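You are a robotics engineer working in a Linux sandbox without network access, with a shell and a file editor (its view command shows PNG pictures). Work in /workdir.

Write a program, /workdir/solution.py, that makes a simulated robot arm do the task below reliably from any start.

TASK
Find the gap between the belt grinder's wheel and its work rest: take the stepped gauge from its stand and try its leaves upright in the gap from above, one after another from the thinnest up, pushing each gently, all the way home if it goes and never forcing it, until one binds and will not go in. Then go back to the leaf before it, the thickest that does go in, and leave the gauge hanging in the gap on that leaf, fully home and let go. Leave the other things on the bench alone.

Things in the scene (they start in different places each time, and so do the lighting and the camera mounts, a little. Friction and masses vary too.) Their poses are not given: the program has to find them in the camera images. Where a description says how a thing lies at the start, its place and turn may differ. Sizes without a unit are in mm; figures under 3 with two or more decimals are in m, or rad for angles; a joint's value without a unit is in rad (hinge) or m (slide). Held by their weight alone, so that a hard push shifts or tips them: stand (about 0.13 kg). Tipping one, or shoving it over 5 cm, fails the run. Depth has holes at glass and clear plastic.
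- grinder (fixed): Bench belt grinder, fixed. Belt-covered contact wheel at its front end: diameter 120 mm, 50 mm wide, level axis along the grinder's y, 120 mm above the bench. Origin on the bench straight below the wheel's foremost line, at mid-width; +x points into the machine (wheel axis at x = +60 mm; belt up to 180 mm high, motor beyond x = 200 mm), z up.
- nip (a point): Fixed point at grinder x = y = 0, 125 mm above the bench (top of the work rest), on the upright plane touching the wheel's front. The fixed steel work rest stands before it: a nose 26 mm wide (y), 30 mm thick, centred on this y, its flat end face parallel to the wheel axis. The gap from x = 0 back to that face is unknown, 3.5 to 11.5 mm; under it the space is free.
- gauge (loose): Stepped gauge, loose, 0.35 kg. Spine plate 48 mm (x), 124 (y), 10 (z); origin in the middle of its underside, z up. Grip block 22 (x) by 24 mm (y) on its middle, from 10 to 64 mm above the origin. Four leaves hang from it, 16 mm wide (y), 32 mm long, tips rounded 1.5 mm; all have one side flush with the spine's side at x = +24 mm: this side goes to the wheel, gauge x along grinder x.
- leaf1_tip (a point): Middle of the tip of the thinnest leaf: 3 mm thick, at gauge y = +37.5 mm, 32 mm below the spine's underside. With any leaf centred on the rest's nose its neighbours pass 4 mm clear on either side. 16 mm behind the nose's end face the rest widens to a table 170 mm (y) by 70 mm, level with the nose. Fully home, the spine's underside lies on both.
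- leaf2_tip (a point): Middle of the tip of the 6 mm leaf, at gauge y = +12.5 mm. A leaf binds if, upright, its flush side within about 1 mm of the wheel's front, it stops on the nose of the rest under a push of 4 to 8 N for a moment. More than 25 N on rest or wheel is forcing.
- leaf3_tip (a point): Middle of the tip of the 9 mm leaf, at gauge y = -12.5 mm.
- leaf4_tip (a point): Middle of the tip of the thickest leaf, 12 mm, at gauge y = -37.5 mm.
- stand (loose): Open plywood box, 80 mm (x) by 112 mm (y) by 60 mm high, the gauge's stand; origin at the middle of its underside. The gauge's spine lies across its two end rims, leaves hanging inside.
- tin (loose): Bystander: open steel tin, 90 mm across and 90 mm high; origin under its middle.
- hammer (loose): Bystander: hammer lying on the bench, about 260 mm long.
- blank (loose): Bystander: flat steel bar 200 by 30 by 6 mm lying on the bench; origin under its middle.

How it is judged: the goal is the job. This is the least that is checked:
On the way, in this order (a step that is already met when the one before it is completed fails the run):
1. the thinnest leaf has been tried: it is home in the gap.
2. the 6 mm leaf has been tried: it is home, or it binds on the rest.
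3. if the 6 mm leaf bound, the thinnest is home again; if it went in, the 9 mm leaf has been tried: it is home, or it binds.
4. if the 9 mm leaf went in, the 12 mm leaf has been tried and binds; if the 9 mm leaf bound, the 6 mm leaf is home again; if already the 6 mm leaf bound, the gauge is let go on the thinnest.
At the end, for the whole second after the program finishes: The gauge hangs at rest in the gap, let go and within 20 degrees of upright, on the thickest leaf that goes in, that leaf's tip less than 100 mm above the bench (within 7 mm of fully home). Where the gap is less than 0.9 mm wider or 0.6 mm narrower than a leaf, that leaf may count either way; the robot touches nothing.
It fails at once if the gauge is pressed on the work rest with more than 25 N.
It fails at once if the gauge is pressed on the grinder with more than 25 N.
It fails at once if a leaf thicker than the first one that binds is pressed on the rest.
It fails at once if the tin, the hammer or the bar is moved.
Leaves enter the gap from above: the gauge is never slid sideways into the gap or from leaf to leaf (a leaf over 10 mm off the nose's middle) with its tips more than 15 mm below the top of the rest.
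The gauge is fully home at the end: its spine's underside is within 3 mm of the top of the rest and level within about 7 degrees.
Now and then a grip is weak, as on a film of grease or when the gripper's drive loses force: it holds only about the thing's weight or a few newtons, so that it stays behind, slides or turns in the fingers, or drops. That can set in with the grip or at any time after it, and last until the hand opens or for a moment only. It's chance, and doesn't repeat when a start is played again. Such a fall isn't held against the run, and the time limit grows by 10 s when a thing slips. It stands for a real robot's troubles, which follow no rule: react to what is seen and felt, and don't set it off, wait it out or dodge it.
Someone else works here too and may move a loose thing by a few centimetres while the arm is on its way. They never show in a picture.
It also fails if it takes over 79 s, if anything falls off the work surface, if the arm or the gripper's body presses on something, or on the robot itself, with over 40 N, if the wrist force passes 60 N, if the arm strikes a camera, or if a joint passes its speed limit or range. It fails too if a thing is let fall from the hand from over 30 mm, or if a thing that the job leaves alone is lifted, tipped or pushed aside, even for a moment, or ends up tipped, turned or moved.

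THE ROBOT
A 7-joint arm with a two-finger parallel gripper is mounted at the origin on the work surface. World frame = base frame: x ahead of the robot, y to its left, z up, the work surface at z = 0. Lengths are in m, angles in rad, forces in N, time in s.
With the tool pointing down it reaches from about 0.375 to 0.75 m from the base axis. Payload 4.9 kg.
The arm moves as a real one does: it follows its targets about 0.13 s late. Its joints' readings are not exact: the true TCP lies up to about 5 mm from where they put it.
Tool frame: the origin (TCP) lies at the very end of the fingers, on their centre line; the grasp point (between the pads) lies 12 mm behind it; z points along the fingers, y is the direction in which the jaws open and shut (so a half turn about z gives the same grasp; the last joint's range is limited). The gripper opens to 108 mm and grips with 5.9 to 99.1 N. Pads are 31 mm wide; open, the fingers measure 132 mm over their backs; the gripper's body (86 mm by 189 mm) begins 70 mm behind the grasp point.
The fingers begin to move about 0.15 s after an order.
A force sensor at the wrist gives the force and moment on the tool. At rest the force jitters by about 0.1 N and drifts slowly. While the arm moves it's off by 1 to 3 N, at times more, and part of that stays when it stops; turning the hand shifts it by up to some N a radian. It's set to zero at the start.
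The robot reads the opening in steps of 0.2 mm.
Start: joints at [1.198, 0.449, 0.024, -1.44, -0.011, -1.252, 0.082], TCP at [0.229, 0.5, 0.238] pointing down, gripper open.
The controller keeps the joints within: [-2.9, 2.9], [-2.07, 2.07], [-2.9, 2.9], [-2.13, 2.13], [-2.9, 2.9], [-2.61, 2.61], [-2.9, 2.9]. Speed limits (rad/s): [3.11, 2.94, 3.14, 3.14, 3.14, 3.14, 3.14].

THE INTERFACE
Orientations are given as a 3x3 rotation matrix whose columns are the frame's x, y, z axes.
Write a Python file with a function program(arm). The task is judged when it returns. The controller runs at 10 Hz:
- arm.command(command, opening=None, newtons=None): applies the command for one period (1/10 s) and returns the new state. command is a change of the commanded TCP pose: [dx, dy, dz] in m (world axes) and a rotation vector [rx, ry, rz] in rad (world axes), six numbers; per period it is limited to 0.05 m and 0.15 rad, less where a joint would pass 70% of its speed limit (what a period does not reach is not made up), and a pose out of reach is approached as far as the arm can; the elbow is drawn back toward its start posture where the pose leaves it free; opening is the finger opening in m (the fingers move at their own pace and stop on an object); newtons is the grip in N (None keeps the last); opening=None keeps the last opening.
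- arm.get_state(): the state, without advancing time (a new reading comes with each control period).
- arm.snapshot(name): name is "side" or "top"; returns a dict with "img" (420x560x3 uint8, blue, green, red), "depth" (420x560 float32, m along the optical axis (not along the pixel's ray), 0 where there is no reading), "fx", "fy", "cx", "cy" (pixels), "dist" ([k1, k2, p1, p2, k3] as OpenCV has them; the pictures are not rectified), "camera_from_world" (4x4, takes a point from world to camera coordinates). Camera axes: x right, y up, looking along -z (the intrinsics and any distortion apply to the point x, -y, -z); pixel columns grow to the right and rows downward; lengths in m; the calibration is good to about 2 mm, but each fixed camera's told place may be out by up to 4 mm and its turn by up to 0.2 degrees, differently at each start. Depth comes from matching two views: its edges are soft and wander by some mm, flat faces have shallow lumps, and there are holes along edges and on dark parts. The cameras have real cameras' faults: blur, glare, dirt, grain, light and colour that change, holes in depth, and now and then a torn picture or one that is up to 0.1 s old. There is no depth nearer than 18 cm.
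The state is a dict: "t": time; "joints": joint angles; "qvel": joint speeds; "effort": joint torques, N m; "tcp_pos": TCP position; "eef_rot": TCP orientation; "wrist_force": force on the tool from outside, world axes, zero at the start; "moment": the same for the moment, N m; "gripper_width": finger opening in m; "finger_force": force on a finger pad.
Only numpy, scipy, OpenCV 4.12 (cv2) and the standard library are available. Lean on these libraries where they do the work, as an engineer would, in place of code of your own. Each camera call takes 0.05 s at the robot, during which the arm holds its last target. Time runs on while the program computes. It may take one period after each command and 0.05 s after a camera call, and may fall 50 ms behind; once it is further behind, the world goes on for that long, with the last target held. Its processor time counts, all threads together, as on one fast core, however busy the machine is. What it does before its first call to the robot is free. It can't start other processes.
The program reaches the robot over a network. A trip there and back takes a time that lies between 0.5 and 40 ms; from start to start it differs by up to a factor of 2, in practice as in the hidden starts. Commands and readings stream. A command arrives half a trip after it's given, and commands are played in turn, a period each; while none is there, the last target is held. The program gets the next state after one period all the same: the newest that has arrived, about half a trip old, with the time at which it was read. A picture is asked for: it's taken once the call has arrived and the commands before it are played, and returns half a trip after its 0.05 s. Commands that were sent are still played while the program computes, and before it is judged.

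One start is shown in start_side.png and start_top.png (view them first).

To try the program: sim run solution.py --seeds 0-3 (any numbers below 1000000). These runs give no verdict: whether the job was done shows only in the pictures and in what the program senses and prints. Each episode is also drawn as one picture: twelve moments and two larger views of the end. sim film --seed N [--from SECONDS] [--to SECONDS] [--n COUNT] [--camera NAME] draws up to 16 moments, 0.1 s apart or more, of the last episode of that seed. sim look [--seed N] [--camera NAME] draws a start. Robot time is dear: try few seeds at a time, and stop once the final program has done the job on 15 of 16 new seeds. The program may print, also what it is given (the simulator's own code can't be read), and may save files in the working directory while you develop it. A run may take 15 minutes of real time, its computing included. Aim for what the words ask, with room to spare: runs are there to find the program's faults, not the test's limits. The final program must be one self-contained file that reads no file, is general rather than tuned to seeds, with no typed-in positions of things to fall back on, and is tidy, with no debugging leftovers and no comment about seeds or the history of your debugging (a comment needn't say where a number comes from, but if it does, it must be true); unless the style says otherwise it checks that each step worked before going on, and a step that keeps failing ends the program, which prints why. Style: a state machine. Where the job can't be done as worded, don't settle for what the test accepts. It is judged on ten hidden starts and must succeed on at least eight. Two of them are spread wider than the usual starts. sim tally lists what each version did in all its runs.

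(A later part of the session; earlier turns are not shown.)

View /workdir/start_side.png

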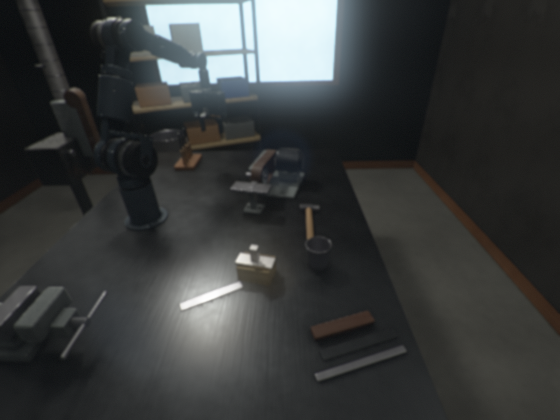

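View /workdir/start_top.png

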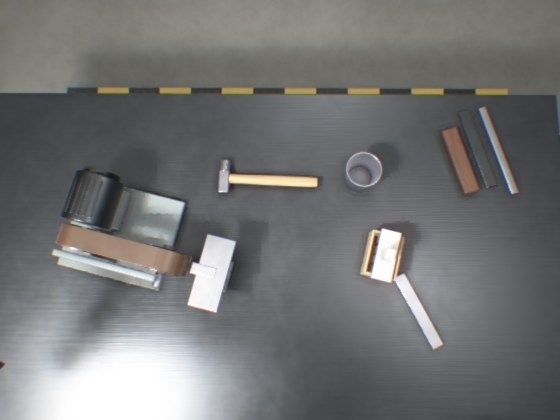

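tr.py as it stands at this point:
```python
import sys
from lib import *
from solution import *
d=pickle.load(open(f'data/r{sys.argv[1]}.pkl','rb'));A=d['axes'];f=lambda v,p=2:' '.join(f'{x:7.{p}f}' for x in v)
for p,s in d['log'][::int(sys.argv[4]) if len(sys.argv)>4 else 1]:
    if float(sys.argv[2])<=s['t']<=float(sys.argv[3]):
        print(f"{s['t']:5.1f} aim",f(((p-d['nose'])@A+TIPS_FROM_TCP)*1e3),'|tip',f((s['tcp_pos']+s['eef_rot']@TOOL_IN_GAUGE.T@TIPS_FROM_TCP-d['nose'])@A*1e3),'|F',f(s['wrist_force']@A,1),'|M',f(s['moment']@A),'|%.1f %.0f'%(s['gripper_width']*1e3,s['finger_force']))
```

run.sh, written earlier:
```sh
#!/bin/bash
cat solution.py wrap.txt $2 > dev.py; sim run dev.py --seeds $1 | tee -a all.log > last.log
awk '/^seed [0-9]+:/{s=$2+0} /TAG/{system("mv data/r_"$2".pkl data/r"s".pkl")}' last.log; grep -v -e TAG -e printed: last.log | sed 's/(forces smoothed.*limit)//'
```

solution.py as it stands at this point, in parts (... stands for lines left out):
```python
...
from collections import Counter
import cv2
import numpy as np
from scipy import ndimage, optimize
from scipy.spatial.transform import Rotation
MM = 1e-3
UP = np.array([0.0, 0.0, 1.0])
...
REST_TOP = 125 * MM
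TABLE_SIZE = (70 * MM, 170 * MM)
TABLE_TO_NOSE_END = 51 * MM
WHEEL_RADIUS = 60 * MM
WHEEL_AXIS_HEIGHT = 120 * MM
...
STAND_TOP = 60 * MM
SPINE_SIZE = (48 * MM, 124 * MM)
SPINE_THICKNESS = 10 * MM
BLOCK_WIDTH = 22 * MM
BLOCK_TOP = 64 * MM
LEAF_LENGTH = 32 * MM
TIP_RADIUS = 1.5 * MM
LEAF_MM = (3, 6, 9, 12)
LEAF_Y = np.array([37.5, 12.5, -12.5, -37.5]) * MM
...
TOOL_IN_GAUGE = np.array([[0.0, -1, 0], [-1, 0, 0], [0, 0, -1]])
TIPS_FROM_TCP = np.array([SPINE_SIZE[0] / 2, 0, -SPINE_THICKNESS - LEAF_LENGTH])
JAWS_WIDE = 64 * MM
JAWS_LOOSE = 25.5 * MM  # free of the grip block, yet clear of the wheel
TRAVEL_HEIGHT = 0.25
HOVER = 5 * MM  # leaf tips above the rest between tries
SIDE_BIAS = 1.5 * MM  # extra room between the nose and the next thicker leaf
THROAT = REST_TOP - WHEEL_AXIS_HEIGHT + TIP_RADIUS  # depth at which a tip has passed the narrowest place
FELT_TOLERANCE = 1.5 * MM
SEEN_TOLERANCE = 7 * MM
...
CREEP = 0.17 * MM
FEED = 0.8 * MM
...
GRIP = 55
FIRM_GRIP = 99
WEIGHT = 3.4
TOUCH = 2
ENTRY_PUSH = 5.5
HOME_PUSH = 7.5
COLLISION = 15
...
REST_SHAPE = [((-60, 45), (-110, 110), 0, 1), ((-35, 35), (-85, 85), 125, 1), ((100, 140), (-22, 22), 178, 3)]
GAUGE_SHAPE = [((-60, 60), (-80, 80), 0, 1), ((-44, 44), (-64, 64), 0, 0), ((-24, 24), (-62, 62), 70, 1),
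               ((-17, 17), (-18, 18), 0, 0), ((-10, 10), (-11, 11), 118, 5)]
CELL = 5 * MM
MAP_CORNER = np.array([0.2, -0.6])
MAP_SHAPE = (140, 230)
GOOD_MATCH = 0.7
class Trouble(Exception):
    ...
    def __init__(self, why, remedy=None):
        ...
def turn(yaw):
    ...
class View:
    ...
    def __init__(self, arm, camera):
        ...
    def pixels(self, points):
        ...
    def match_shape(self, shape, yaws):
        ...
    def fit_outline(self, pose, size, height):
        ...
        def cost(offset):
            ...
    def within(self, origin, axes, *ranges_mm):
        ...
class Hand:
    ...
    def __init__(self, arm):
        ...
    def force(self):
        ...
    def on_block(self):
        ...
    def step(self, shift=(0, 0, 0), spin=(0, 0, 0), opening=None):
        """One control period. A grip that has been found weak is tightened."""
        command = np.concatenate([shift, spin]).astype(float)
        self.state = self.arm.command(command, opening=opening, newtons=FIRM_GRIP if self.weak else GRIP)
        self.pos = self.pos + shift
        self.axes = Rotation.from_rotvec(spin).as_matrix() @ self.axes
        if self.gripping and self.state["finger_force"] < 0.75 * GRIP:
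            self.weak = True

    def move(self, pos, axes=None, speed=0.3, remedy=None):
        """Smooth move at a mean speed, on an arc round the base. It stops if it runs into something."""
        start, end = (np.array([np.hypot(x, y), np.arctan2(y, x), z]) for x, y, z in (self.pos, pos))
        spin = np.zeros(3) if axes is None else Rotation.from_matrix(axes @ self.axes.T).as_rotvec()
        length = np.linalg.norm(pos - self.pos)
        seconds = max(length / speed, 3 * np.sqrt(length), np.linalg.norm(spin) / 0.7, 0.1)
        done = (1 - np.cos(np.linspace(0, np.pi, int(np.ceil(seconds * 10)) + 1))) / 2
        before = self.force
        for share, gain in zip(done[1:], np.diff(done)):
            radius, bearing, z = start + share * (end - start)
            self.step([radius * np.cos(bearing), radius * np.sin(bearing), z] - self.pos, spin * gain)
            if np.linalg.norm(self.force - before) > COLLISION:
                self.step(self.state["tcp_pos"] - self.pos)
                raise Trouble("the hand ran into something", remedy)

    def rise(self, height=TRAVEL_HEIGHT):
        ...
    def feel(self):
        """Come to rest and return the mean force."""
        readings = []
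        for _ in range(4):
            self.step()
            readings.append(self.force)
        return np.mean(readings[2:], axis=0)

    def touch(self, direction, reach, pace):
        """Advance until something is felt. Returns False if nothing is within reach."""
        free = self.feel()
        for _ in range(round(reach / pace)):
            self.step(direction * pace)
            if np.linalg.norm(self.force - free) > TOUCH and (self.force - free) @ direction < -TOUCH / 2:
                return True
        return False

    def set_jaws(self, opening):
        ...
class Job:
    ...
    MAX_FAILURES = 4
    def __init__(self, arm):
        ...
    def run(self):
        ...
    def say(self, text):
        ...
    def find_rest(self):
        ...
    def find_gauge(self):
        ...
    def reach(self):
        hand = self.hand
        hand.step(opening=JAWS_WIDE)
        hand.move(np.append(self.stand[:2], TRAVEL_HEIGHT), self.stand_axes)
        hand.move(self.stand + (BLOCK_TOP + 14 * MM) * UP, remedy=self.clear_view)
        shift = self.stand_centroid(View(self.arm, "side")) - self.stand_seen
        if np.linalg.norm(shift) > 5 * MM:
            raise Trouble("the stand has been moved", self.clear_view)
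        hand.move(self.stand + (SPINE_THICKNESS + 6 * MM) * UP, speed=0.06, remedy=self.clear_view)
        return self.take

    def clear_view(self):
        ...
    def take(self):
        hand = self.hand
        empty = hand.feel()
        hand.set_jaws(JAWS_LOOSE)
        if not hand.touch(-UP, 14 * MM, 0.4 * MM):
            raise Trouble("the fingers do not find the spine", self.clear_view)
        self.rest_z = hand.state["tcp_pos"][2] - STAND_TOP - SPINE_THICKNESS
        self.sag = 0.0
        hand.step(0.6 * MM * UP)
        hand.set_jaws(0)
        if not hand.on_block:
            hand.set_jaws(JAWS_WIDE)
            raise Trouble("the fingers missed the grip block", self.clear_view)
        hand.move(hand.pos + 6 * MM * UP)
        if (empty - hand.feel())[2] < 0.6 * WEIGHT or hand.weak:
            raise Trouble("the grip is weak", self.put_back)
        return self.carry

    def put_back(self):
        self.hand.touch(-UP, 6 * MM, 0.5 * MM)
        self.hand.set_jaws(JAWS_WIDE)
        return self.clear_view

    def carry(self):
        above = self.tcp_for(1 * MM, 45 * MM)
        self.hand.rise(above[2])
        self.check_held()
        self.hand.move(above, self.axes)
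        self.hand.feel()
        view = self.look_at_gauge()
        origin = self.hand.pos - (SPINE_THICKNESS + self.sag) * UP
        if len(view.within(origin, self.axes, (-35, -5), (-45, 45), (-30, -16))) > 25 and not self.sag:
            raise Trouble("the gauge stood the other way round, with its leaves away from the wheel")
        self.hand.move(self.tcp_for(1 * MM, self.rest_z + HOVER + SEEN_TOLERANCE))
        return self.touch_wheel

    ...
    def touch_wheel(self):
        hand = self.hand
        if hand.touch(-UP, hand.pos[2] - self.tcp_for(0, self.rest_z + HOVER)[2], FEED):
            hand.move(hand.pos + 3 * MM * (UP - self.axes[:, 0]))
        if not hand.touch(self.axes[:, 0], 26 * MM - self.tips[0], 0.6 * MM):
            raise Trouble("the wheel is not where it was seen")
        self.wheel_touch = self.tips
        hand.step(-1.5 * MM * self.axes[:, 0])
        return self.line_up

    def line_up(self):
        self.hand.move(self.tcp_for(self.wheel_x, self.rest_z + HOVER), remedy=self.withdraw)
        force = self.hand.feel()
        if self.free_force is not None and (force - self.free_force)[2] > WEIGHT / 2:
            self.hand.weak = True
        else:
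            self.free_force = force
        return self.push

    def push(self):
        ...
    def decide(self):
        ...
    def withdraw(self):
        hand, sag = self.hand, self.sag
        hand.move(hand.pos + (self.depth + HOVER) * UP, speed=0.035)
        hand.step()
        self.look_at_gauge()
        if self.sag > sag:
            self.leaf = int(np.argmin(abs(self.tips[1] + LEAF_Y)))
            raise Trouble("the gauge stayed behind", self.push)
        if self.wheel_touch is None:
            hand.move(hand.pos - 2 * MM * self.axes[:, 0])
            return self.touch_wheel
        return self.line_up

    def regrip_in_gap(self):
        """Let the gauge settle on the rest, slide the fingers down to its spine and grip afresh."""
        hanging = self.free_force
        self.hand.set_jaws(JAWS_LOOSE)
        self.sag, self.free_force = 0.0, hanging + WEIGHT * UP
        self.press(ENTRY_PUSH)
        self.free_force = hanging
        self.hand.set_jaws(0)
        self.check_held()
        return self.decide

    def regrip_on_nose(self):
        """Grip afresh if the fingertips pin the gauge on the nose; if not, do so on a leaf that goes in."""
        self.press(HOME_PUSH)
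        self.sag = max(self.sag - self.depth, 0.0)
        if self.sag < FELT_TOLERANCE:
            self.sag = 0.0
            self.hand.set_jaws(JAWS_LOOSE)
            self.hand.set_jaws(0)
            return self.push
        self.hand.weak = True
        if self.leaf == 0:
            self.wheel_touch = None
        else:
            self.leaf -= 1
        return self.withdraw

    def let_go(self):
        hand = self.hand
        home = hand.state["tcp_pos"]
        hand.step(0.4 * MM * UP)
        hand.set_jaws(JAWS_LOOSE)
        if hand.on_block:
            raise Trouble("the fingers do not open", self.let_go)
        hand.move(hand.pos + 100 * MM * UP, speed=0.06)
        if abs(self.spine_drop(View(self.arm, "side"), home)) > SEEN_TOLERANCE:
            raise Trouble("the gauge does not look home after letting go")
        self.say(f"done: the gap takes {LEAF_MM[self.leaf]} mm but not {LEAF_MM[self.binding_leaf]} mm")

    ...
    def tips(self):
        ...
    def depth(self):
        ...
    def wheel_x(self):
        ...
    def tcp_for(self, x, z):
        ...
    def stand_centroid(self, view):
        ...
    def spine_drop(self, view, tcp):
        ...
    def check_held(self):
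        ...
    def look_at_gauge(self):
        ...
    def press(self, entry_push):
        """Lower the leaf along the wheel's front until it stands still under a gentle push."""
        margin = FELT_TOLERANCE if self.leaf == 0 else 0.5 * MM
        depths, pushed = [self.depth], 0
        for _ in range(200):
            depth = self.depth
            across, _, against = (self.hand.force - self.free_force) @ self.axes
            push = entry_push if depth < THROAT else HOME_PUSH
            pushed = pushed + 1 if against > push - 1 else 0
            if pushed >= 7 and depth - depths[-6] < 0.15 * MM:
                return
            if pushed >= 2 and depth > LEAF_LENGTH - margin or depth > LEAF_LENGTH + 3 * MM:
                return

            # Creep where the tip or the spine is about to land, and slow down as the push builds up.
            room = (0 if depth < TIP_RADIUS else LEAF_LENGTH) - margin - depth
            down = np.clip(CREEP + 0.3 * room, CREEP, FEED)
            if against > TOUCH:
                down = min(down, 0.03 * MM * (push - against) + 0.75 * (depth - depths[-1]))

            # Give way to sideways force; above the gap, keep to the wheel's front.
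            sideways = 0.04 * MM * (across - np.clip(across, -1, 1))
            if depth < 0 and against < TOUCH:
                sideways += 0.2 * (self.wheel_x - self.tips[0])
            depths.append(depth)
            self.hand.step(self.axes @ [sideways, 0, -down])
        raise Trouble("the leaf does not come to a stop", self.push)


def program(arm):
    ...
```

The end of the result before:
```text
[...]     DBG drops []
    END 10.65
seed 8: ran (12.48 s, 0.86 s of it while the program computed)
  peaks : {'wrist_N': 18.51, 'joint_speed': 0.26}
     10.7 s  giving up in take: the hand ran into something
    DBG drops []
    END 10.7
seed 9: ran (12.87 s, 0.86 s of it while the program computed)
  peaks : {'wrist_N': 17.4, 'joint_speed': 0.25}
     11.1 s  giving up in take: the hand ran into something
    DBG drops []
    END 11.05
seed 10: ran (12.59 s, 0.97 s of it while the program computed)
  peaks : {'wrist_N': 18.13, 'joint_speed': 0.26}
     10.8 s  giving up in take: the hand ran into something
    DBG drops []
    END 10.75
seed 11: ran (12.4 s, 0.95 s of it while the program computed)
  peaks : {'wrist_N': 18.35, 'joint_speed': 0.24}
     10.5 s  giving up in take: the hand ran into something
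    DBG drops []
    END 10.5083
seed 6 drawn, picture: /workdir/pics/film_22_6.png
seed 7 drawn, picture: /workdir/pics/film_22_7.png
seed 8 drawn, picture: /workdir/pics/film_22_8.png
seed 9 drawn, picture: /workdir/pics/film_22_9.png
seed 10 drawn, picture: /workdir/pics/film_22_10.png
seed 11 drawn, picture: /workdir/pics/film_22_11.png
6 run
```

```bash
cd /workdir; python3 tr.py 7 8 11 | tr -s ' '; echo; python3 tr.py 6 8.6 12 | tr -s ' '; echo; python3 tr.py 6 16.5 17.4 | tr -s ' '; echo; python3 tr.py 6 26 31 | tr -s ' '
```

```text
 8.1 aim -355.19 -11.51 -91.00 |tip -355.76 -18.06 -90.51 |F 0.7 -0.3 0.2 |M -0.09 -0.17 0.01 |25.4 0
 8.2 aim -355.19 -11.51 -91.00 |tip -355.79 -18.02 -90.52 |F 0.8 -0.3 -0.2 |M -0.10 -0.16 0.00 |25.4 0
 8.2 aim -355.19 -11.51 -91.00 |tip -355.82 -18.03 -90.52 |F 0.6 -0.4 -0.2 |M -0.10 -0.17 0.00 |25.4 0
 8.3 aim -355.19 -11.51 -91.00 |tip -355.83 -18.03 -90.52 |F 0.5 -0.5 -0.3 |M -0.10 -0.16 -0.00 |25.4 0
 8.4 aim -355.19 -11.51 -91.40 |tip -355.84 -18.02 -90.51 |F 0.7 -0.4 0.1 |M -0.09 -0.17 0.00 |25.4 0
 8.6 aim -355.19 -11.51 -91.80 |tip -355.85 -18.05 -90.63 |F 0.8 -0.2 1.2 |M -0.06 -0.21 0.02 |25.4 1
 8.7 aim -355.19 -11.51 -92.20 |tip -355.87 -18.10 -90.97 |F 0.7 -0.3 1.1 |M -0.09 -0.18 0.01 |25.4 0
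 8.8 aim -355.19 -11.51 -92.60 |tip -355.88 -18.12 -91.34 |F 0.5 -0.3 1.0 |M -0.10 -0.18 0.01 |25.4 0
 8.8 aim -355.19 -11.51 -93.00 |tip -355.87 -18.13 -91.70 |F 0.7 -0.4 0.9 |M -0.11 -0.18 0.01 |25.4 0
 8.9 aim -355.19 -11.51 -93.40 |tip -355.88 -18.15 -92.04 |F 0.5 -0.3 0.9 |M -0.09 -0.19 0.01 |25.4 0
 9.1 aim -355.19 -11.51 -93.80 |tip -355.87 -18.15 -92.40 |F 0.8 -0.3 0.7 |M -0.08 -0.17 -0.01 |25.4 0
 9.2 aim -355.19 -11.51 -94.20 |tip -355.88 -18.18 -92.73 |F 0.6 -0.5 0.6 |M -0.07 -0.15 0.01 |25.4 0
 9.2 aim -355.19 -11.51 -94.60 |tip -355.88 -18.23 -93.05 |F 0.6 -0.1 0.4 |M -0.07 -0.14 0.02 |25.4 0
 9.3 aim -355.19 -11.51 -95.00 |tip -355.90 -18.20 -93.53 |F 0.5 -0.2 0.6 |M -0.08 -0.14 0.00 |25.4 0
 9.4 aim -355.19 -11.51 -95.40 |tip -355.87 -18.13 -94.08 |F 0.4 0.3 0.6 |M -0.08 -0.14 0.01 |25.4 0
 9.6 aim -355.19 -11.51 -95.80 |tip -355.84 -18.08 -94.58 |F 0.8 -0.1 0.9 |M -0.08 -0.15 0.02 |25.4 0
 9.7 aim -355.19 -11.51 -96.20 |tip -355.86 -18.03 -95.03 |F 0.6 0.1 1.0 |M -0.11 -0.16 -0.00 |25.4 0
 9.8 aim -355.19 -11.51 -96.60 |tip -355.83 -18.02 -95.45 |F 0.6 -0.0 0.8 |M -0.09 -0.15 0.01 |25.4 0
 9.8 aim -355.19 -11.51 -97.00 |tip -355.84 -18.04 -95.77 |F 1.2 0.9 7.5 |M 0.06 -0.42 0.03 |25.4 4
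 9.9 aim -355.19 -11.51 -96.40 |tip -355.84 -18.02 -95.84 |F 2.3 2.8 16.0 |M 0.38 -0.80 0.07 |25.4 8
 10.1 aim -355.19 -11.51 -96.40 |tip -355.84 -18.04 -95.85 |F 2.9 3.8 18.0 |M 0.65 -0.96 0.10 |25.4 9
 10.2 aim -355.19 -11.51 -96.40 |tip -355.79 -18.04 -95.85 |F 4.4 2.5 16.0 |M 0.27 -1.36 0.07 |25.4 9
 10.2 aim -355.19 -11.51 -96.40 |tip -355.54 -18.44 -95.84 |F 3.2 1.9 15.1 |M 0.19 -1.01 0.06 |21.9 56
 10.3 aim -355.19 -11.51 -96.40 |tip -355.53 -18.44 -95.83 |F 3.3 1.6 14.3 |M 0.13 -1.00 0.08 |21.9 56
 10.4 aim -355.19 -11.51 -94.90 |tip -355.54 -18.43 -95.82 |F 3.0 1.2 13.0 |M 0.05 -0.95 0.08 |21.9 56
 10.6 aim -355.19 -11.51 -91.90 |tip -355.64 -18.36 -95.70 |F -0.4 -0.4 -2.6 |M -0.14 -0.02 -0.00 |21.9 56
 10.7 aim -354.77 -11.94 -95.70 |tip -355.84 -16.90 -94.55 |F 0.1 0.9 -2.9 |M 0.04 0.04 -0.01 |21.9 56

 8.6 aim -407.65 -92.21 -91.40 |tip -404.65 -72.23 -90.63 |F -0.6 -0.4 1.1 |M -0.15 0.14 -0.01 |25.4 0
 8.7 aim -407.65 -92.21 -91.80 |tip -404.65 -72.24 -90.78 |F -0.6 -0.4 1.1 |M -0.14 0.16 -0.00 |25.4 0
 8.8 aim -407.65 -92.21 -92.20 |tip -404.67 -72.24 -91.04 |F -0.4 -0.2 0.9 |M -0.11 0.14 -0.00 |25.4 0
 8.9 aim -407.65 -92.21 -92.60 |tip -404.64 -72.28 -91.31 |F -0.4 0.0 0.9 |M -0.10 0.13 0.00 |25.4 0
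 9.0 aim -407.65 -92.21 -93.00 |tip -404.65 -72.31 -91.55 |F -0.1 -0.3 0.8 |M -0.06 0.07 -0.00 |25.4 0
 9.1 aim -407.65 -92.21 -93.40 |tip -404.62 -72.34 -91.83 |F 0.0 -0.1 0.4 |M -0.04 0.03 0.00 |25.4 0
 9.2 aim -407.65 -92.21 -93.80 |tip -404.62 -72.34 -92.36 |F -0.6 -0.1 0.3 |M -0.05 0.05 -0.01 |25.4 0
 9.3 aim -407.65 -92.21 -94.20 |tip -404.63 -72.30 -92.96 |F -0.5 -0.6 0.3 |M -0.06 0.06 -0.00 |25.4 0
 9.4 aim -407.65 -92.21 -94.60 |tip -404.67 -72.26 -93.49 |F -0.7 -0.5 0.2 |M -0.07 0.08 0.01 |25.4 0
 9.5 aim -407.65 -92.21 -95.00 |tip -404.67 -72.26 -93.93 |F -0.7 -0.2 0.2 |M -0.08 0.08 -0.00 |25.4 0
 9.6 aim -407.65 -92.21 -95.40 |tip -404.67 -72.24 -94.36 |F -0.7 -0.4 0.6 |M -0.07 0.10 0.00 |25.4 0
 9.7 aim -407.65 -92.21 -95.80 |tip -404.66 -72.24 -94.78 |F -0.5 -0.2 0.5 |M -0.09 0.08 -0.01 |25.4 0
 9.8 aim -407.65 -92.21 -96.20 |tip -404.67 -72.25 -95.19 |F -0.7 -0.4 0.6 |M -0.09 0.11 0.01 |25.4 0
 9.9 aim -407.65 -92.21 -96.60 |tip -404.69 -72.25 -95.41 |F 0.4 0.9 5.5 |M 0.07 -0.09 0.01 |25.4 3
 10.0 aim -407.65 -92.21 -96.00 |tip -404.70 -72.27 -95.45 |F 1.3 1.8 10.8 |M 0.26 -0.29 0.02 |25.4 5
 10.1 aim -407.65 -92.21 -96.00 |tip -404.70 -72.27 -95.47 |F 2.3 3.3 13.8 |M 0.55 -0.48 0.02 |25.4 7
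 10.2 aim -407.65 -92.21 -96.00 |tip -404.73 -72.30 -95.47 |F -0.1 1.8 13.2 |M 0.16 0.05 0.00 |25.4 7
 10.3 aim -407.65 -92.21 -96.00 |tip -405.44 -73.01 -95.51 |F -1.2 0.4 10.1 |M -0.03 0.19 0.02 |21.9 56
 10.4 aim -407.65 -92.21 -96.00 |tip -405.45 -73.01 -95.51 |F -0.5 0.5 11.3 |M 0.01 0.07 0.03 |21.9 56
 10.5 aim -407.65 -92.21 -94.50 |tip -405.46 -73.00 -95.51 |F -0.5 0.4 10.3 |M 0.01 0.10 0.03 |21.9 56
 10.6 aim -407.65 -92.21 -91.50 |tip -405.23 -72.81 -95.45 |F -0.8 -0.9 -0.5 |M -0.25 0.14 -0.00 |21.9 56
 10.7 aim -407.65 -92.21 -90.00 |tip -404.18 -71.25 -94.47 |F -0.2 0.2 -3.5 |M 0.01 0.02 -0.02 |21.9 55
 10.8 aim -407.65 -92.21 -90.00 |tip -403.97 -71.06 -92.14 |F -0.2 0.2 -3.2 |M -0.02 0.02 0.00 |21.9 55
 10.9 aim -407.65 -92.21 -90.00 |tip -404.40 -71.81 -90.35 |F -0.2 0.2 -2.3 |M -0.05 0.06 0.01 |21.9 55
 11.0 aim -407.65 -92.21 -90.00 |tip -404.48 -71.95 -89.96 |F -0.1 0.5 -2.7 |M -0.01 0.03 -0.01 |21.9 55
 11.1 aim -407.65 -92.21 -90.00 |tip -404.50 -71.95 -89.96 |F -0.3 0.4 -3.0 |M -0.02 0.03 -0.00 |21.9 55
 11.2 aim -407.65 -92.21 -87.70 |tip -404.53 -72.01 -89.90 |F -0.2 0.2 -3.2 |M -0.02 0.04 0.00 |21.9 55
 11.3 aim -407.65 -92.21 -80.96 |tip -404.50 -71.90 -88.80 |F -0.1 0.2 -3.4 |M -0.03 0.04 0.00 |21.9 55
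 11.4 aim -407.65 -92.21 -70.23 |tip -404.44 -71.71 -84.67 |F 0.2 0.8 -3.9 |M -0.03 0.03 -0.00 |21.9 55
 11.5 aim -407.65 -92.21 -56.25 |tip -404.49 -71.87 -76.21 |F 0.5 -0.5 -2.9 |M -0.04 0.02 0.01 |21.9 55
 11.6 aim -407.65 -92.21 -39.97 |tip -404.62 -72.16 -63.91 |F -0.5 -0.6 -3.1 |M -0.03 0.04 -0.01 |21.9 55
 11.7 aim -407.65 -92.21 -22.50 |tip -404.71 -72.40 -48.82 |F 0.7 -1.3 -3.1 |M -0.04 0.02 -0.01 |21.9 55
 11.8 aim -407.65 -92.21 -5.03 |tip -404.77 -72.53 -32.07 |F -0.8 -1.4 -2.3 |M -0.01 0.02 0.01 |21.9 55
 11.9 aim -407.65 -92.21 11.25 |tip -404.80 -72.66 -14.59 |F -0.8 -1.3 -2.6 |M -0.03 0.02 0.01 |21.9 55

 16.6 aim 1.00 -39.00 9.59 |tip 10.15 -35.17 11.85 |F -0.1 -0.5 -2.9 |M -0.00 0.03 -0.00 |21.9 55
 16.7 aim 1.00 -39.00 8.79 |tip 10.13 -35.17 11.01 |F -0.1 -0.5 -2.8 |M -0.00 0.03 0.02 |21.9 55
 16.8 aim 1.00 -39.00 7.99 |tip 10.12 -35.11 9.98 |F -0.6 -0.4 -2.7 |M -0.03 0.04 -0.00 |21.9 28
 16.9 aim 1.00 -39.00 7.19 |tip 10.10 -35.01 8.95 |F 0.1 -0.1 -2.6 |M -0.00 0.04 0.02 |21.6 99
 17.0 aim 1.00 -39.00 6.39 |tip 10.10 -35.02 8.09 |F -0.7 0.2 -2.8 |M -0.01 0.04 0.01 |21.6 99
 17.1 aim 1.00 -39.00 6.39 |tip 10.09 -35.00 7.26 |F -0.4 0.1 -2.5 |M -0.01 0.02 0.02 |21.6 99
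 17.2 aim 1.00 -39.00 6.39 |tip 10.08 -34.96 6.79 |F -0.2 -0.1 -3.0 |M 0.00 0.03 -0.00 |21.6 99
 17.3 aim 1.00 -39.00 6.39 |tip 10.07 -34.99 6.68 |F -0.1 -0.1 -2.8 |M 0.00 0.02 0.00 |21.6 99
 17.4 aim 1.00 -39.00 6.39 |tip 10.07 -34.98 6.60 |F -0.0 -0.0 -2.7 |M -0.01 0.03 0.01 |21.6 99

 26.1 aim 7.31 -39.00 -23.66 |tip 9.77 -34.92 -21.66 |F -22.4 -0.5 1.6 |M -0.01 5.44 0.81 |21.6 99
 26.2 aim 7.27 -39.00 -24.24 |tip 9.76 -34.93 -22.25 |F -22.2 -0.6 1.1 |M 0.01 5.39 0.80 |21.6 99
 26.3 aim 7.25 -39.00 -24.85 |tip 9.73 -34.94 -22.85 |F -22.2 -0.9 1.4 |M 0.02 5.36 0.81 |21.6 99
 26.4 aim 7.23 -39.00 -25.45 |tip 9.72 -34.93 -23.45 |F -21.7 -0.4 1.0 |M 0.02 5.32 0.80 |21.6 99
 26.5 aim 7.22 -39.00 -26.25 |tip 9.70 -34.94 -24.06 |F -21.8 -0.2 1.5 |M 0.04 5.27 0.79 |21.6 99
 26.6 aim 7.22 -39.00 -26.86 |tip 9.68 -34.95 -24.74 |F -21.7 -0.6 1.5 |M 0.04 5.24 0.78 |21.6 99
 26.7 aim 7.21 -39.00 -27.52 |tip 9.66 -34.98 -25.43 |F -21.3 -0.2 1.5 |M 0.05 5.20 0.78 |21.6 99
 26.8 aim 7.21 -39.00 -28.20 |tip 9.61 -34.99 -26.11 |F -21.5 -0.7 1.9 |M 0.04 5.23 0.78 |21.6 99
 26.9 aim 7.21 -39.00 -28.85 |tip 9.62 -35.01 -26.75 |F -21.7 -0.6 1.8 |M 0.04 5.20 0.79 |21.6 99
 27.0 aim 7.21 -39.00 -29.47 |tip 9.58 -35.00 -27.42 |F -21.5 -0.5 1.5 |M 0.04 5.21 0.78 |21.6 99
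 27.1 aim 7.21 -39.00 -30.09 |tip 9.58 -34.98 -28.00 |F -21.6 1.1 6.0 |M 0.19 5.14 0.79 |21.6 99
 27.2 aim 7.21 -39.00 -30.53 |tip 9.58 -34.97 -28.16 |F -21.4 3.0 10.8 |M 0.47 5.12 0.81 |21.6 99
 27.3 aim 7.21 -39.00 -30.53 |tip 9.55 -35.01 -28.28 |F -21.2 4.7 14.7 |M 0.65 5.10 0.81 |21.6 99
 27.4 aim 7.21 -39.00 -30.37 |tip 9.57 -35.01 -28.30 |F -21.2 5.3 16.0 |M 0.75 5.07 0.82 |21.6 99
 27.5 aim 7.21 -39.00 -30.11 |tip 9.59 -35.02 -28.29 |F -21.1 5.2 16.2 |M 0.72 5.07 0.82 |21.6 99
 27.6 aim 7.21 -39.00 -29.81 |tip 9.57 -35.03 -28.29 |F -21.0 5.0 16.2 |M 0.71 5.06 0.82 |21.6 99
 27.7 aim 7.21 -39.00 -29.52 |tip 9.58 -35.03 -28.29 |F -21.1 5.0 16.0 |M 0.70 5.06 0.83 |21.6 99
 27.8 aim 7.21 -39.00 -29.24 |tip 9.56 -35.02 -28.29 |F -20.9 4.5 15.7 |M 0.55 5.01 0.82 |21.6 99
 28.2 aim 7.21 -39.00 -29.24 |tip 9.59 -35.07 -28.28 |F -20.3 1.0 8.8 |M -0.18 4.88 0.71 |21.9 55
 28.3 aim 7.21 -39.00 -29.24 |tip 9.71 -35.09 -28.30 |F -17.1 -1.5 5.7 |M -0.21 3.48 0.33 |22.1 16
 28.4 aim 7.21 -39.00 -29.24 |tip 11.72 -35.54 -28.15 |F -11.6 -0.2 7.4 |M 0.04 2.68 0.08 |25.2 6
 28.5 aim 7.21 -39.00 -29.24 |tip 11.94 -35.54 -28.14 |F -11.6 -0.0 7.3 |M -0.00 2.64 0.09 |25.6 6
 28.6 aim 7.53 -39.00 -29.32 |tip 11.96 -35.53 -28.16 |F -11.8 -0.3 7.3 |M -0.00 2.68 0.10 |25.6 6
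 28.7 aim 7.84 -39.00 -29.41 |tip 12.02 -35.54 -28.14 |F -13.5 -0.1 7.5 |M 0.02 3.07 0.09 |25.6 7
 28.8 aim 8.08 -39.00 -29.47 |tip 12.09 -35.55 -28.11 |F -15.6 -0.2 8.1 |M -0.00 3.54 0.09 |25.6 8
 28.9 aim 8.24 -39.00 -29.51 |tip 12.13 -35.58 -28.08 |F -16.7 0.3 8.5 |M 0.06 3.82 0.11 |25.6 8
 29.0 aim 8.35 -39.00 -29.53 |tip 12.14 -35.58 -28.07 |F -17.5 -0.0 8.2 |M 0.05 3.95 0.12 |25.6 9
 29.1 aim 8.44 -39.00 -29.58 |tip 12.16 -35.59 -28.07 |F -18.0 0.0 8.1 |M 0.04 4.04 0.13 |25.6 9
 29.2 aim 8.50 -39.00 -29.64 |tip 12.14 -35.58 -28.09 |F -18.5 0.2 8.9 |M 0.05 4.12 0.12 |25.6 9
 29.3 aim 8.55 -39.00 -29.69 |tip 12.13 -35.59 -28.10 |F -18.6 0.4 9.3 |M 0.07 4.19 0.12 |25.6 9
 29.4 aim 8.59 -39.00 -29.72 |tip 12.14 -35.58 -28.11 |F -18.8 0.3 9.9 |M 0.10 4.25 0.12 |25.6 9
 29.5 aim 8.62 -39.00 -29.73 |tip 12.13 -35.59 -28.13 |F -18.8 0.4 10.1 |M 0.12 4.24 0.13 |25.6 9
 29.6 aim 8.65 -39.00 -29.74 |tip 12.13 -35.60 -28.12 |F -18.9 0.3 10.3 |M 0.13 4.28 0.12 |25.6 9
 29.7 aim 8.68 -39.00 -29.72 |tip 12.12 -35.61 -28.12 |F -19.0 0.5 10.3 |M 0.13 4.30 0.13 |25.6 9
 29.8 aim 8.70 -39.00 -29.71 |tip 12.13 -35.61 -28.11 |F -19.2 0.4 10.2 |M 0.12 4.34 0.12 |25.6 9
 29.9 aim 8.72 -39.00 -29.70 |tip 12.11 -35.59 -28.12 |F -19.1 0.6 10.2 |M 0.13 4.32 0.12 |25.6 9
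 30.0 aim 8.72 -39.00 -29.70 |tip 12.15 -35.60 -28.10 |F -19.2 0.4 10.0 |M 0.13 4.34 0.12 |25.6 9
 30.1 aim 8.72 -39.00 -29.70 |tip 12.10 -35.59 -28.12 |F -21.3 0.4 11.1 |M 0.10 4.87 0.14 |25.6 11
 30.2 aim 8.72 -39.00 -29.70 |tip 10.15 -35.43 -28.11 |F -21.6 0.6 10.7 |M 0.03 5.09 0.40 |21.9 55
 30.3 aim 8.72 -39.00 -29.70 |tip 10.14 -35.41 -28.13 |F -22.0 0.3 10.9 |M -0.01 5.18 0.40 |21.9 55
 30.4 aim 8.72 -39.00 -28.95 |tip 10.17 -35.42 -28.14 |F -21.9 0.4 10.7 |M -0.03 5.19 0.40 |21.9 55
 30.5 aim 8.72 -39.00 -26.76 |tip 10.16 -35.43 -28.11 |F -22.0 0.3 7.8 |M 0.01 5.21 0.39 |21.9 55
 30.6 aim 8.72 -39.00 -23.32 |tip 10.14 -35.28 -27.96 |F -21.2 -2.4 -5.5 |M -0.68 5.06 0.34 |21.9 55
 30.7 aim 10.60 -35.25 -27.69 |tip 10.17 -34.52 -26.52 |F -19.8 -1.4 -6.1 |M -0.33 4.95 0.33 |21.9 55
```

```bash
cd /workdir; cat > ed.py <<'E'
def edit(pairs,f='solution.py'):
    s=open(f).read()
    for a,b in pairs:
        assert s.count(a)==1,(s.count(a),a)
        s=s.replace(a,b)
    open(f,'w').write(s)
E
python3 - <<'E'
from ed import edit
edit([
("        length = np.linalg.norm(pos - self.pos)\n","        length = np.linalg.norm((end - start) * [1, max(start[0], end[0]), 1])\n"),
("        before = self.force\n","        limit = max(COLLISION, np.linalg.norm(self.force) + 2 * TOUCH)\n"),
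("np.linalg.norm(self.force - before) > COLLISION","np.linalg.norm(self.force) > limit"),
('''    def touch(self, direction, reach, pace):
        """Advance until something is felt. Returns False if nothing is within reach."""
        free = self.feel()
''','''    def ease_off(self):
        """Stop pressing down."""
        self.step((self.state["tcp_pos"] - self.pos) * UP)

    def touch(self, direction, reach, pace, free):
        """Advance until the force departs from `free`. Returns False if nothing is within reach."""
'''),
('''        hand.move(self.stand + (SPINE_THICKNESS + 6 * MM) * UP, speed=0.06, remedy=self.clear_view)
''','''        hand.step()
        if np.linalg.norm(hand.state["tcp_pos"] - hand.pos) > 2.5 * MM:
            hand.pos = np.array(hand.state["tcp_pos"])
            raise Trouble("the arm has fallen short of its target", self.reach)
        hand.move(self.stand + (SPINE_THICKNESS + 5 * MM) * UP, speed=0.06, remedy=self.clear_view)
'''),
("hand.touch(-UP, 14 * MM, 0.4 * MM)","hand.touch(-UP, 12 * MM, 0.3 * MM, empty + TOUCH / 2 * UP)"),
("        hand.step(0.6 * MM * UP)\n","        hand.ease_off()\n"),
("        hand.step(0.4 * MM * UP)\n","        hand.ease_off()\n"),
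("        self.hand.touch(-UP, 6 * MM, 0.5 * MM)\n","        self.hand.touch(-UP, 6 * MM, 0.5 * MM, self.hand.force)\n"),
("        self.hand.feel()\n        view","        self.free_force = self.hand.feel()\n        view"),
("[2], FEED):","[2], FEED, self.free_force):"),
("self.tips[0], 0.6 * MM):","self.tips[0], 0.6 * MM, self.free_force):"),
("self.free_force is not None and ",""),
("            if np.linalg.norm(self.force - free) > TOUCH and (self.force - free) @ direction < -TOUCH / 2:","            if (free - self.force) @ direction > TOUCH or np.linalg.norm(free - self.force) > 2.5 * TOUCH:"),
("        margin = FELT_TOLERANCE if self.leaf == 0 else 0.5 * MM\n","        unsure = self.hand.weak or not self.hand.gripping or not (self.leaf or self.binding_leaf)\n        margin, taper = (1 * MM, 0.08) if unsure else (0.6 * MM, 0.25)\n"),
("CREEP + 0.3 * room","CREEP + taper * room"),
("        self.hand.set_jaws(JAWS_LOOSE)\n        self.sag, self.free","        self.hand.ease_off()\n        self.hand.set_jaws(JAWS_LOOSE)\n        self.sag, self.free"),
])
edit([(".012,.5*MM)",".012,.5*MM,s.free_force)"),(".015,.5*MM)",".015,.5*MM,s.free_force)")],'probe.txt')
E
./run.sh 6-8 probe.txt
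```

```text
seed 6: stopped at 64.96 s: the program stopped with an error, or used up its computing time (64.96 s, 1.89 s of it while the program computed)
  peaks : {'wrist_N': 10.29, 'joint_speed': 0.33}
    Traceback (most recent call last):
      File "/workdir/dev.py", line 553, in program
        pickle.dump(dict(log=a.log,pics=a.pics,nose=j.nose,axes=j.axes),open('data/r_%s.pkl'%tag,'wb'))
        ~~~~~~~~~~~^^^^^^^^^^^^^^^^^^^^^^^^^^^^^^^^^^^^^^^^^^^^^^^^^^^^^^^^^^^^^^^^^^^^^^^^^^^^^^^^^^^^
    OSError: [Errno 27] File too large
     11.6 s  take: the grip is weak
    DBG flip 0 restz 1.65
    DBG depth 32.12 x-wheel -0.36 n 83 F [-0.9  1.7  9.9] max [2.2 1.7 9.9]
     42.7 s  the 3 mm leaf is home
    DBG depth 0.10 x-wheel -0.01 n 19 F [-0.3  1.5  8.5] max [0.6 2.1 9.3]
     47.3 s  the 6 mm leaf binds
    DBG depth 31.99 x-wheel -0.30 n 61 F [-2.1  0.9  9.6] max [2.3 0.9 9.6]
     55.3 s  the 3 mm leaf is home
    DBG TRUTH gap 4.05 ex 5.80  yerr(+ = thick side nearer) -3.04 True True dyaw -0.72
    DBG drops [3.3 0.6 2.3 2.5 5.8 0.2 1.6]
    DBG ff 17 [(11.0, 34), (11.1, 32), (11.2, 33), (11.3, 33)] [(12.5, 33), (12.6, 2)]
    END 64.4
seed 7: stopped at 68.14 s: the program stopped with an error, or used up its computing time (68.14 s, 1.42 s of it while the program computed)
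  peaks : {'wrist_N': 18.89, 'joint_speed': 0.22}
    Traceback (most recent call last):
      File "/workdir/dev.py", line 553, in program
        pickle.dump(dict(log=a.log,pics=a.pics,nose=j.nose,axes=j.axes),open('data/r_%s.pkl'%tag,'wb'))
        ~~~~~~~~~~~^^^^^^^^^^^^^^^^^^^^^^^^^^^^^^^^^^^^^^^^^^^^^^^^^^^^^^^^^^^^^^^^^^^^^^^^^^^^^^^^^^^^
    OSError: [Errno 27] File too large
    DBG flip 0 restz 1.21
    DBG depth 35.11 x-wheel -2.59 n 97 F [0.  0.1 0.2] max [4.9 0.5 2.4]
     29.7 s  push: the grip has given way
    DBG depth 31.78 x-wheel -2.53 n 22 F [0.3 2.1 8.4] max [0.5 2.1 8.4]
     33.0 s  the 3 mm leaf is home
    DBG depth 32.02 x-wheel -2.24 n 83 F [-0.3  2.3  9.3] max [5.3 2.3 9.3]
     43.7 s  push: the grip has given way
    DBG depth 32.03 x-wheel -2.13 n 12 F [-2.1  2.1  9.8] max [2.1 2.1 9.8]
     46.0 s  the 6 mm leaf is home
    DBG depth 21.55 x-wheel -1.72 n 70 F [-1.1  0.8  8.1] max [4.6 1.3 8.3]
     55.4 s  push: the grip has given way
    DBG depth 32.01 x-wheel -0.35 n 29 F [-1.5  1.9  8.4] max [3.8 1.9 8.4]
     59.4 s  the 9 mm leaf is home
     60.6 s  withdraw: the gauge stayed behind
    DBG depth 35.02 x-wheel -2.03 n 64 F [2.  0.5 3.1] max [3.9 1.5 3.1]
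     67.2 s  giving up in push: the grip has given way
    DBG drops [8.7 3.3 6.8 0.1 5.7 0.8 9.5 7.2]
    DBG ff 298 [(15.1, 99), (15.2, 99), (15.3, 99), (15.4, 99)] [(67.1, 99), (67.2, 99)]
    END 67.5833
seed 8: stopped at 79.00 s: out of time (79.0 s, 1.78 s of it while the program computed)
  peaks : {'wrist_N': 8.8, 'joint_speed': 0.23}
    DBG flip 2 restz 1.31
    DBG depth 31.61 x-wheel -0.28 n 80 F [-0.   1.7  9.7] max [1.9 1.7 9.7]
     27.1 s  the 3 mm leaf is home
     28.6 s  withdraw: the gauge stayed behind
    DBG depth 35.09 x-wheel -0.32 n 67 F [-0.1 -0.3  0.3] max [0.7 0.7 0.6]
     35.5 s  push: the grip has given way
    DBG depth 32.30 x-wheel -0.24 n 24 F [0.4 2.3 8.6] max [0.6 2.3 8.6]
     39.0 s  the 3 mm leaf is home
     40.2 s  withdraw: the gauge stayed behind
    DBG depth 35.06 x-wheel -0.26 n 67 F [ 0.3 -0.3  0.6] max [0.6 0.6 0.6]
     47.1 s  push: the grip has given way
    DBG depth 32.00 x-wheel -0.22 n 22 F [0.9 2.1 8.6] max [0.9 2.1 8.6]
     50.4 s  the 3 mm leaf is home
    DBG depth 0.36 x-wheel 0.18 n 20 F [0.8 0.5 9.1] max [1.  1.1 9.5]
     54.7 s  the 6 mm leaf binds
    DBG depth 31.99 x-wheel -0.07 n 63 F [ 0.3  1.5 10.3] max [ 0.6  1.5 10.3]
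     62.9 s  the 3 mm leaf is home
     64.4 s  let_go: the gauge stayed behind
    DBG depth 35.16 x-wheel -0.03 n 65 F [-0.2 -0.2 -0.1] max [0.6 0.9 0.5]
     71.1 s  push: the grip has given way
    DBG depth 32.01 x-wheel 0.04 n 25 F [0.8 1.8 8.4] max [0.8 1.8 8.4]
     74.7 s  the 3 mm leaf is home
     75.9 s  let_go: the gauge stayed behind
seed 6 drawn, picture: /workdir/pics/film_25_6.png
seed 7 drawn, picture: /workdir/pics/film_25_7.png
seed 8 drawn, picture: /workdir/pics/film_25_8.png
3 run
```

```bash
cd /workdir; rm -f data/r_*; python3 - <<'E'
from ed import edit
edit([("< 0.75 * GRIP","< GRIP / 3")])
edit([("pics=a.pics,","pics=a.pics[:1]+a.pics[-6:],clouds=j.clouds,"),
("s.drops=[];","s.drops=[];s.clouds=[];"),
("s.drops.append(r/MM)","s.drops.append(r/MM);s.clouds.append(((t-s.nose)@s.axes,s.rest_z,v.within(s.nose,s.axes,(-130,150),(-160,160),(-40,160)).astype('f4')))"),
],'wrap.txt')
E
cat probe.txt > p2.txt; echo "    def look_at_gauge(s):
        v=View(s.arm,'side');s.spine_drop(v,s.hand.pos);return v" >> p2.txt; ./run.sh 7-12 p2.txt
```

```text
seed 7: stopped at 79.00 s: out of time (79.0 s, 1.72 s of it while the program computed)
  peaks : {'wrist_N': 14.82, 'joint_speed': 0.22}
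    DBG flip 0 restz 1.21
    DBG depth 31.59 x-wheel -0.06 n 80 F [-1.7  1.5 10.5] max [ 1.7  1.5 10.5]
     27.7 s  the 3 mm leaf is home
    DBG depth 32.03 x-wheel -0.03 n 64 F [-1.7  2.4 11. ] max [ 1.7  2.4 11. ]
     36.8 s  the 6 mm leaf is home
    DBG depth 26.16 x-wheel 0.27 n 112 F [-1.6  0.   7.7] max [2.7 0.4 7.9]
     50.8 s  push: the grip has given way
    DBG depth 32.18 x-wheel 0.15 n 26 F [-0.6  2.8  9.3] max [0.6 2.8 9.3]
     54.5 s  the 9 mm leaf is home
    DBG depth 0.19 x-wheel 0.09 n 19 F [0.  0.6 8.4] max [0.6 2.1 9.8]
     58.7 s  the 12 mm leaf binds
    DBG depth 31.43 x-wheel 0.26 n 78 F [-3.3  0.3  6.5] max [4.9 0.8 7.3]
     68.4 s  the 9 mm leaf is home
    DBG TRUTH gap 9.03 ex 6.05  yerr(+ = thick side nearer) -0.99 True True dyaw 0.27
    DBG drops [7.6 6.6 5.  3.1 5.1 4.6 7.3 6.7 7.2 nan 8.7]
    DBG ff 1 [(51.4, 15)] [(51.4, 15)]
    END 78.6083
seed 8: ran (54.43 s, 1.44 s of it while the program computed)
  peaks : {'wrist_N': 11.03, 'joint_speed': 0.23}
    DBG flip 6 restz 1.31
    DBG depth 25.68 x-wheel -0.14 n 68 F [ 0.   0.1 12.5] max [ 0.8  2.5 14.6]
     26.7 s  push: the grip has given way
    DBG depth 31.90 x-wheel 0.07 n 24 F [0.  2.2 8.2] max [0.6 2.2 8.2]
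     30.3 s  the 3 mm leaf is home
    DBG depth 0.17 x-wheel -0.06 n 19 F [-0.2 -0.4  9.1] max [0.7 0.4 9.7]
     34.5 s  the 6 mm leaf binds
    DBG depth 31.94 x-wheel -0.10 n 63 F [ 0.2  2.1 10.4] max [ 0.5  2.1 10.4]
     42.6 s  the 3 mm leaf is home
    DBG TRUTH gap 3.93 ex 5.24  yerr(+ = thick side nearer) -8.58 True True dyaw 0.81
    DBG drops [12.2 11.6  6.3  3.6  8.3  4.4  5.9]
    DBG ff 1 [(13.2, 27)] [(13.2, 27)]
    END 52.65
seed 9: ran (53.91 s, 1.44 s of it while the program computed)
  peaks : {'wrist_N': 9.17, 'joint_speed': 0.22}
    DBG flip 0 restz 1.81
    DBG depth 32.11 x-wheel -0.42 n 83 F [0.5 1.7 9.8] max [2.  1.7 9.8]
     27.8 s  the 3 mm leaf is home
    DBG depth 4.31 x-wheel -0.18 n 41 F [ 0.3 -1.2  7. ] max [2.  1.2 7.5]
     34.6 s  the 6 mm leaf binds
    DBG depth 31.98 x-wheel -0.37 n 62 F [ 0.1  1.3 10.1] max [ 2.8  1.3 10.1]
     42.6 s  the 3 mm leaf is home
    DBG TRUTH gap 6.13 ex 2.27  yerr(+ = thick side nearer) -2.70 True True dyaw 0.89
    DBG drops [-0.9  2.4  4.8  5.5  3.8  4.2  5.6]
    END 52.0917
seed 10: ran (60.21 s, 1.55 s of it while the program computed)
  peaks : {'wrist_N': 7.31, 'joint_speed': 0.24}
    DBG flip 0 restz 1.48
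    DBG depth 31.76 x-wheel -0.18 n 81 F [-0.   1.7  9.7] max [1.8 1.7 9.7]
     27.0 s  the 3 mm leaf is home
    DBG depth 32.07 x-wheel -0.34 n 64 F [-0.1  1.7  9.8] max [2.2 1.7 9.8]
     36.0 s  the 6 mm leaf is home
    DBG depth 0.24 x-wheel -0.01 n 19 F [0.2 1.5 8.6] max [0.3 2.1 9.5]
     40.6 s  the 9 mm leaf binds
    DBG depth 31.99 x-wheel -0.28 n 63 F [-0.6  2.3 10.3] max [ 1.8  2.3 10.3]
     48.7 s  the 6 mm leaf is home
    DBG TRUTH gap 7.50 ex 4.74  yerr(+ = thick side nearer) -1.85 True True dyaw 0.42
    DBG drops [-1.3  2.5  7.1 -0.1  5.  -3.2 -1.7 -0.   3.5]
    END 58.425
seed 11: ran (71.83 s, 1.64 s of it while the program computed)
  peaks : {'wrist_N': 12.97, 'joint_speed': 0.24}
    DBG flip 0 restz 1.30
    DBG depth 32.03 x-wheel -0.46 n 82 F [-0.9  1.5 10.8] max [ 2.1  1.5 10.8]
     27.2 s  the 3 mm leaf is home
    DBG depth 32.03 x-wheel -0.35 n 63 F [-0.9  2.1 10.3] max [ 2.1  2.1 10.3]
     36.2 s  the 6 mm leaf is home
    DBG depth 32.07 x-wheel -0.14 n 63 F [-1.4  1.9 10.3] max [ 2.2  1.9 10.3]
     45.1 s  the 9 mm leaf is home
    DBG depth 2.22 x-wheel 0.08 n 34 F [0.  1.5 5.9] max [0.4 1.5 6. ]
     51.2 s  the 12 mm leaf binds
    DBG depth 31.32 x-wheel -0.15 n 65 F [-1.3  1.5 13.4] max [ 2.8  1.9 14.3]
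     59.5 s  the 9 mm leaf is home
    DBG TRUTH gap 10.47 ex 4.66  yerr(+ = thick side nearer) -1.15 True True dyaw -0.28
    DBG drops [ 2.   1.9  2.2 -1.2  1.7  1.5  0.5  2.4  1.3  0.1  3.3]
    END 70.0
seed 12: ran (63.33 s, 1.48 s of it while the program computed)
  peaks : {'wrist_N': 14.34, 'joint_speed': 0.25}
    DBG flip 0 restz 1.50
    DBG depth 32.11 x-wheel -0.32 n 82 F [-1.3  1.2  9.8] max [1.9 1.2 9.8]
     27.9 s  the 3 mm leaf is home
    DBG depth 32.08 x-wheel -0.40 n 64 F [-0.4  1.3 10.9] max [ 2.   1.3 10.9]
     36.9 s  the 6 mm leaf is home
    DBG depth 2.38 x-wheel 0.32 n 33 F [ 2.1 -0.9  7.5] max [2.1 1.  8.1]
     42.8 s  the 9 mm leaf binds
    DBG depth 31.98 x-wheel -0.29 n 62 F [-2.1  1.3 10.6] max [ 2.6  1.3 10.6]
     50.8 s  the 6 mm leaf is home
    DBG TRUTH gap 8.71 ex 2.48  yerr(+ = thick side nearer) -5.51 True True dyaw -0.22
    DBG drops [ 8.4  9.2  7.6  1.9 -0.2  0.3  4.7  2.6  0.8]
    END 61.5417
seed 7 drawn, picture: /workdir/pics/film_31_7.png
seed 8 drawn, picture: /workdir/pics/film_31_8.png
seed 9 drawn, picture: /workdir/pics/film_31_9.png
seed 10 drawn, picture: /workdir/pics/film_31_10.png
seed 11 drawn, picture: /workdir/pics/film_31_11.png
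seed 12 drawn, picture: /workdir/pics/film_31_12.png
6 run
```

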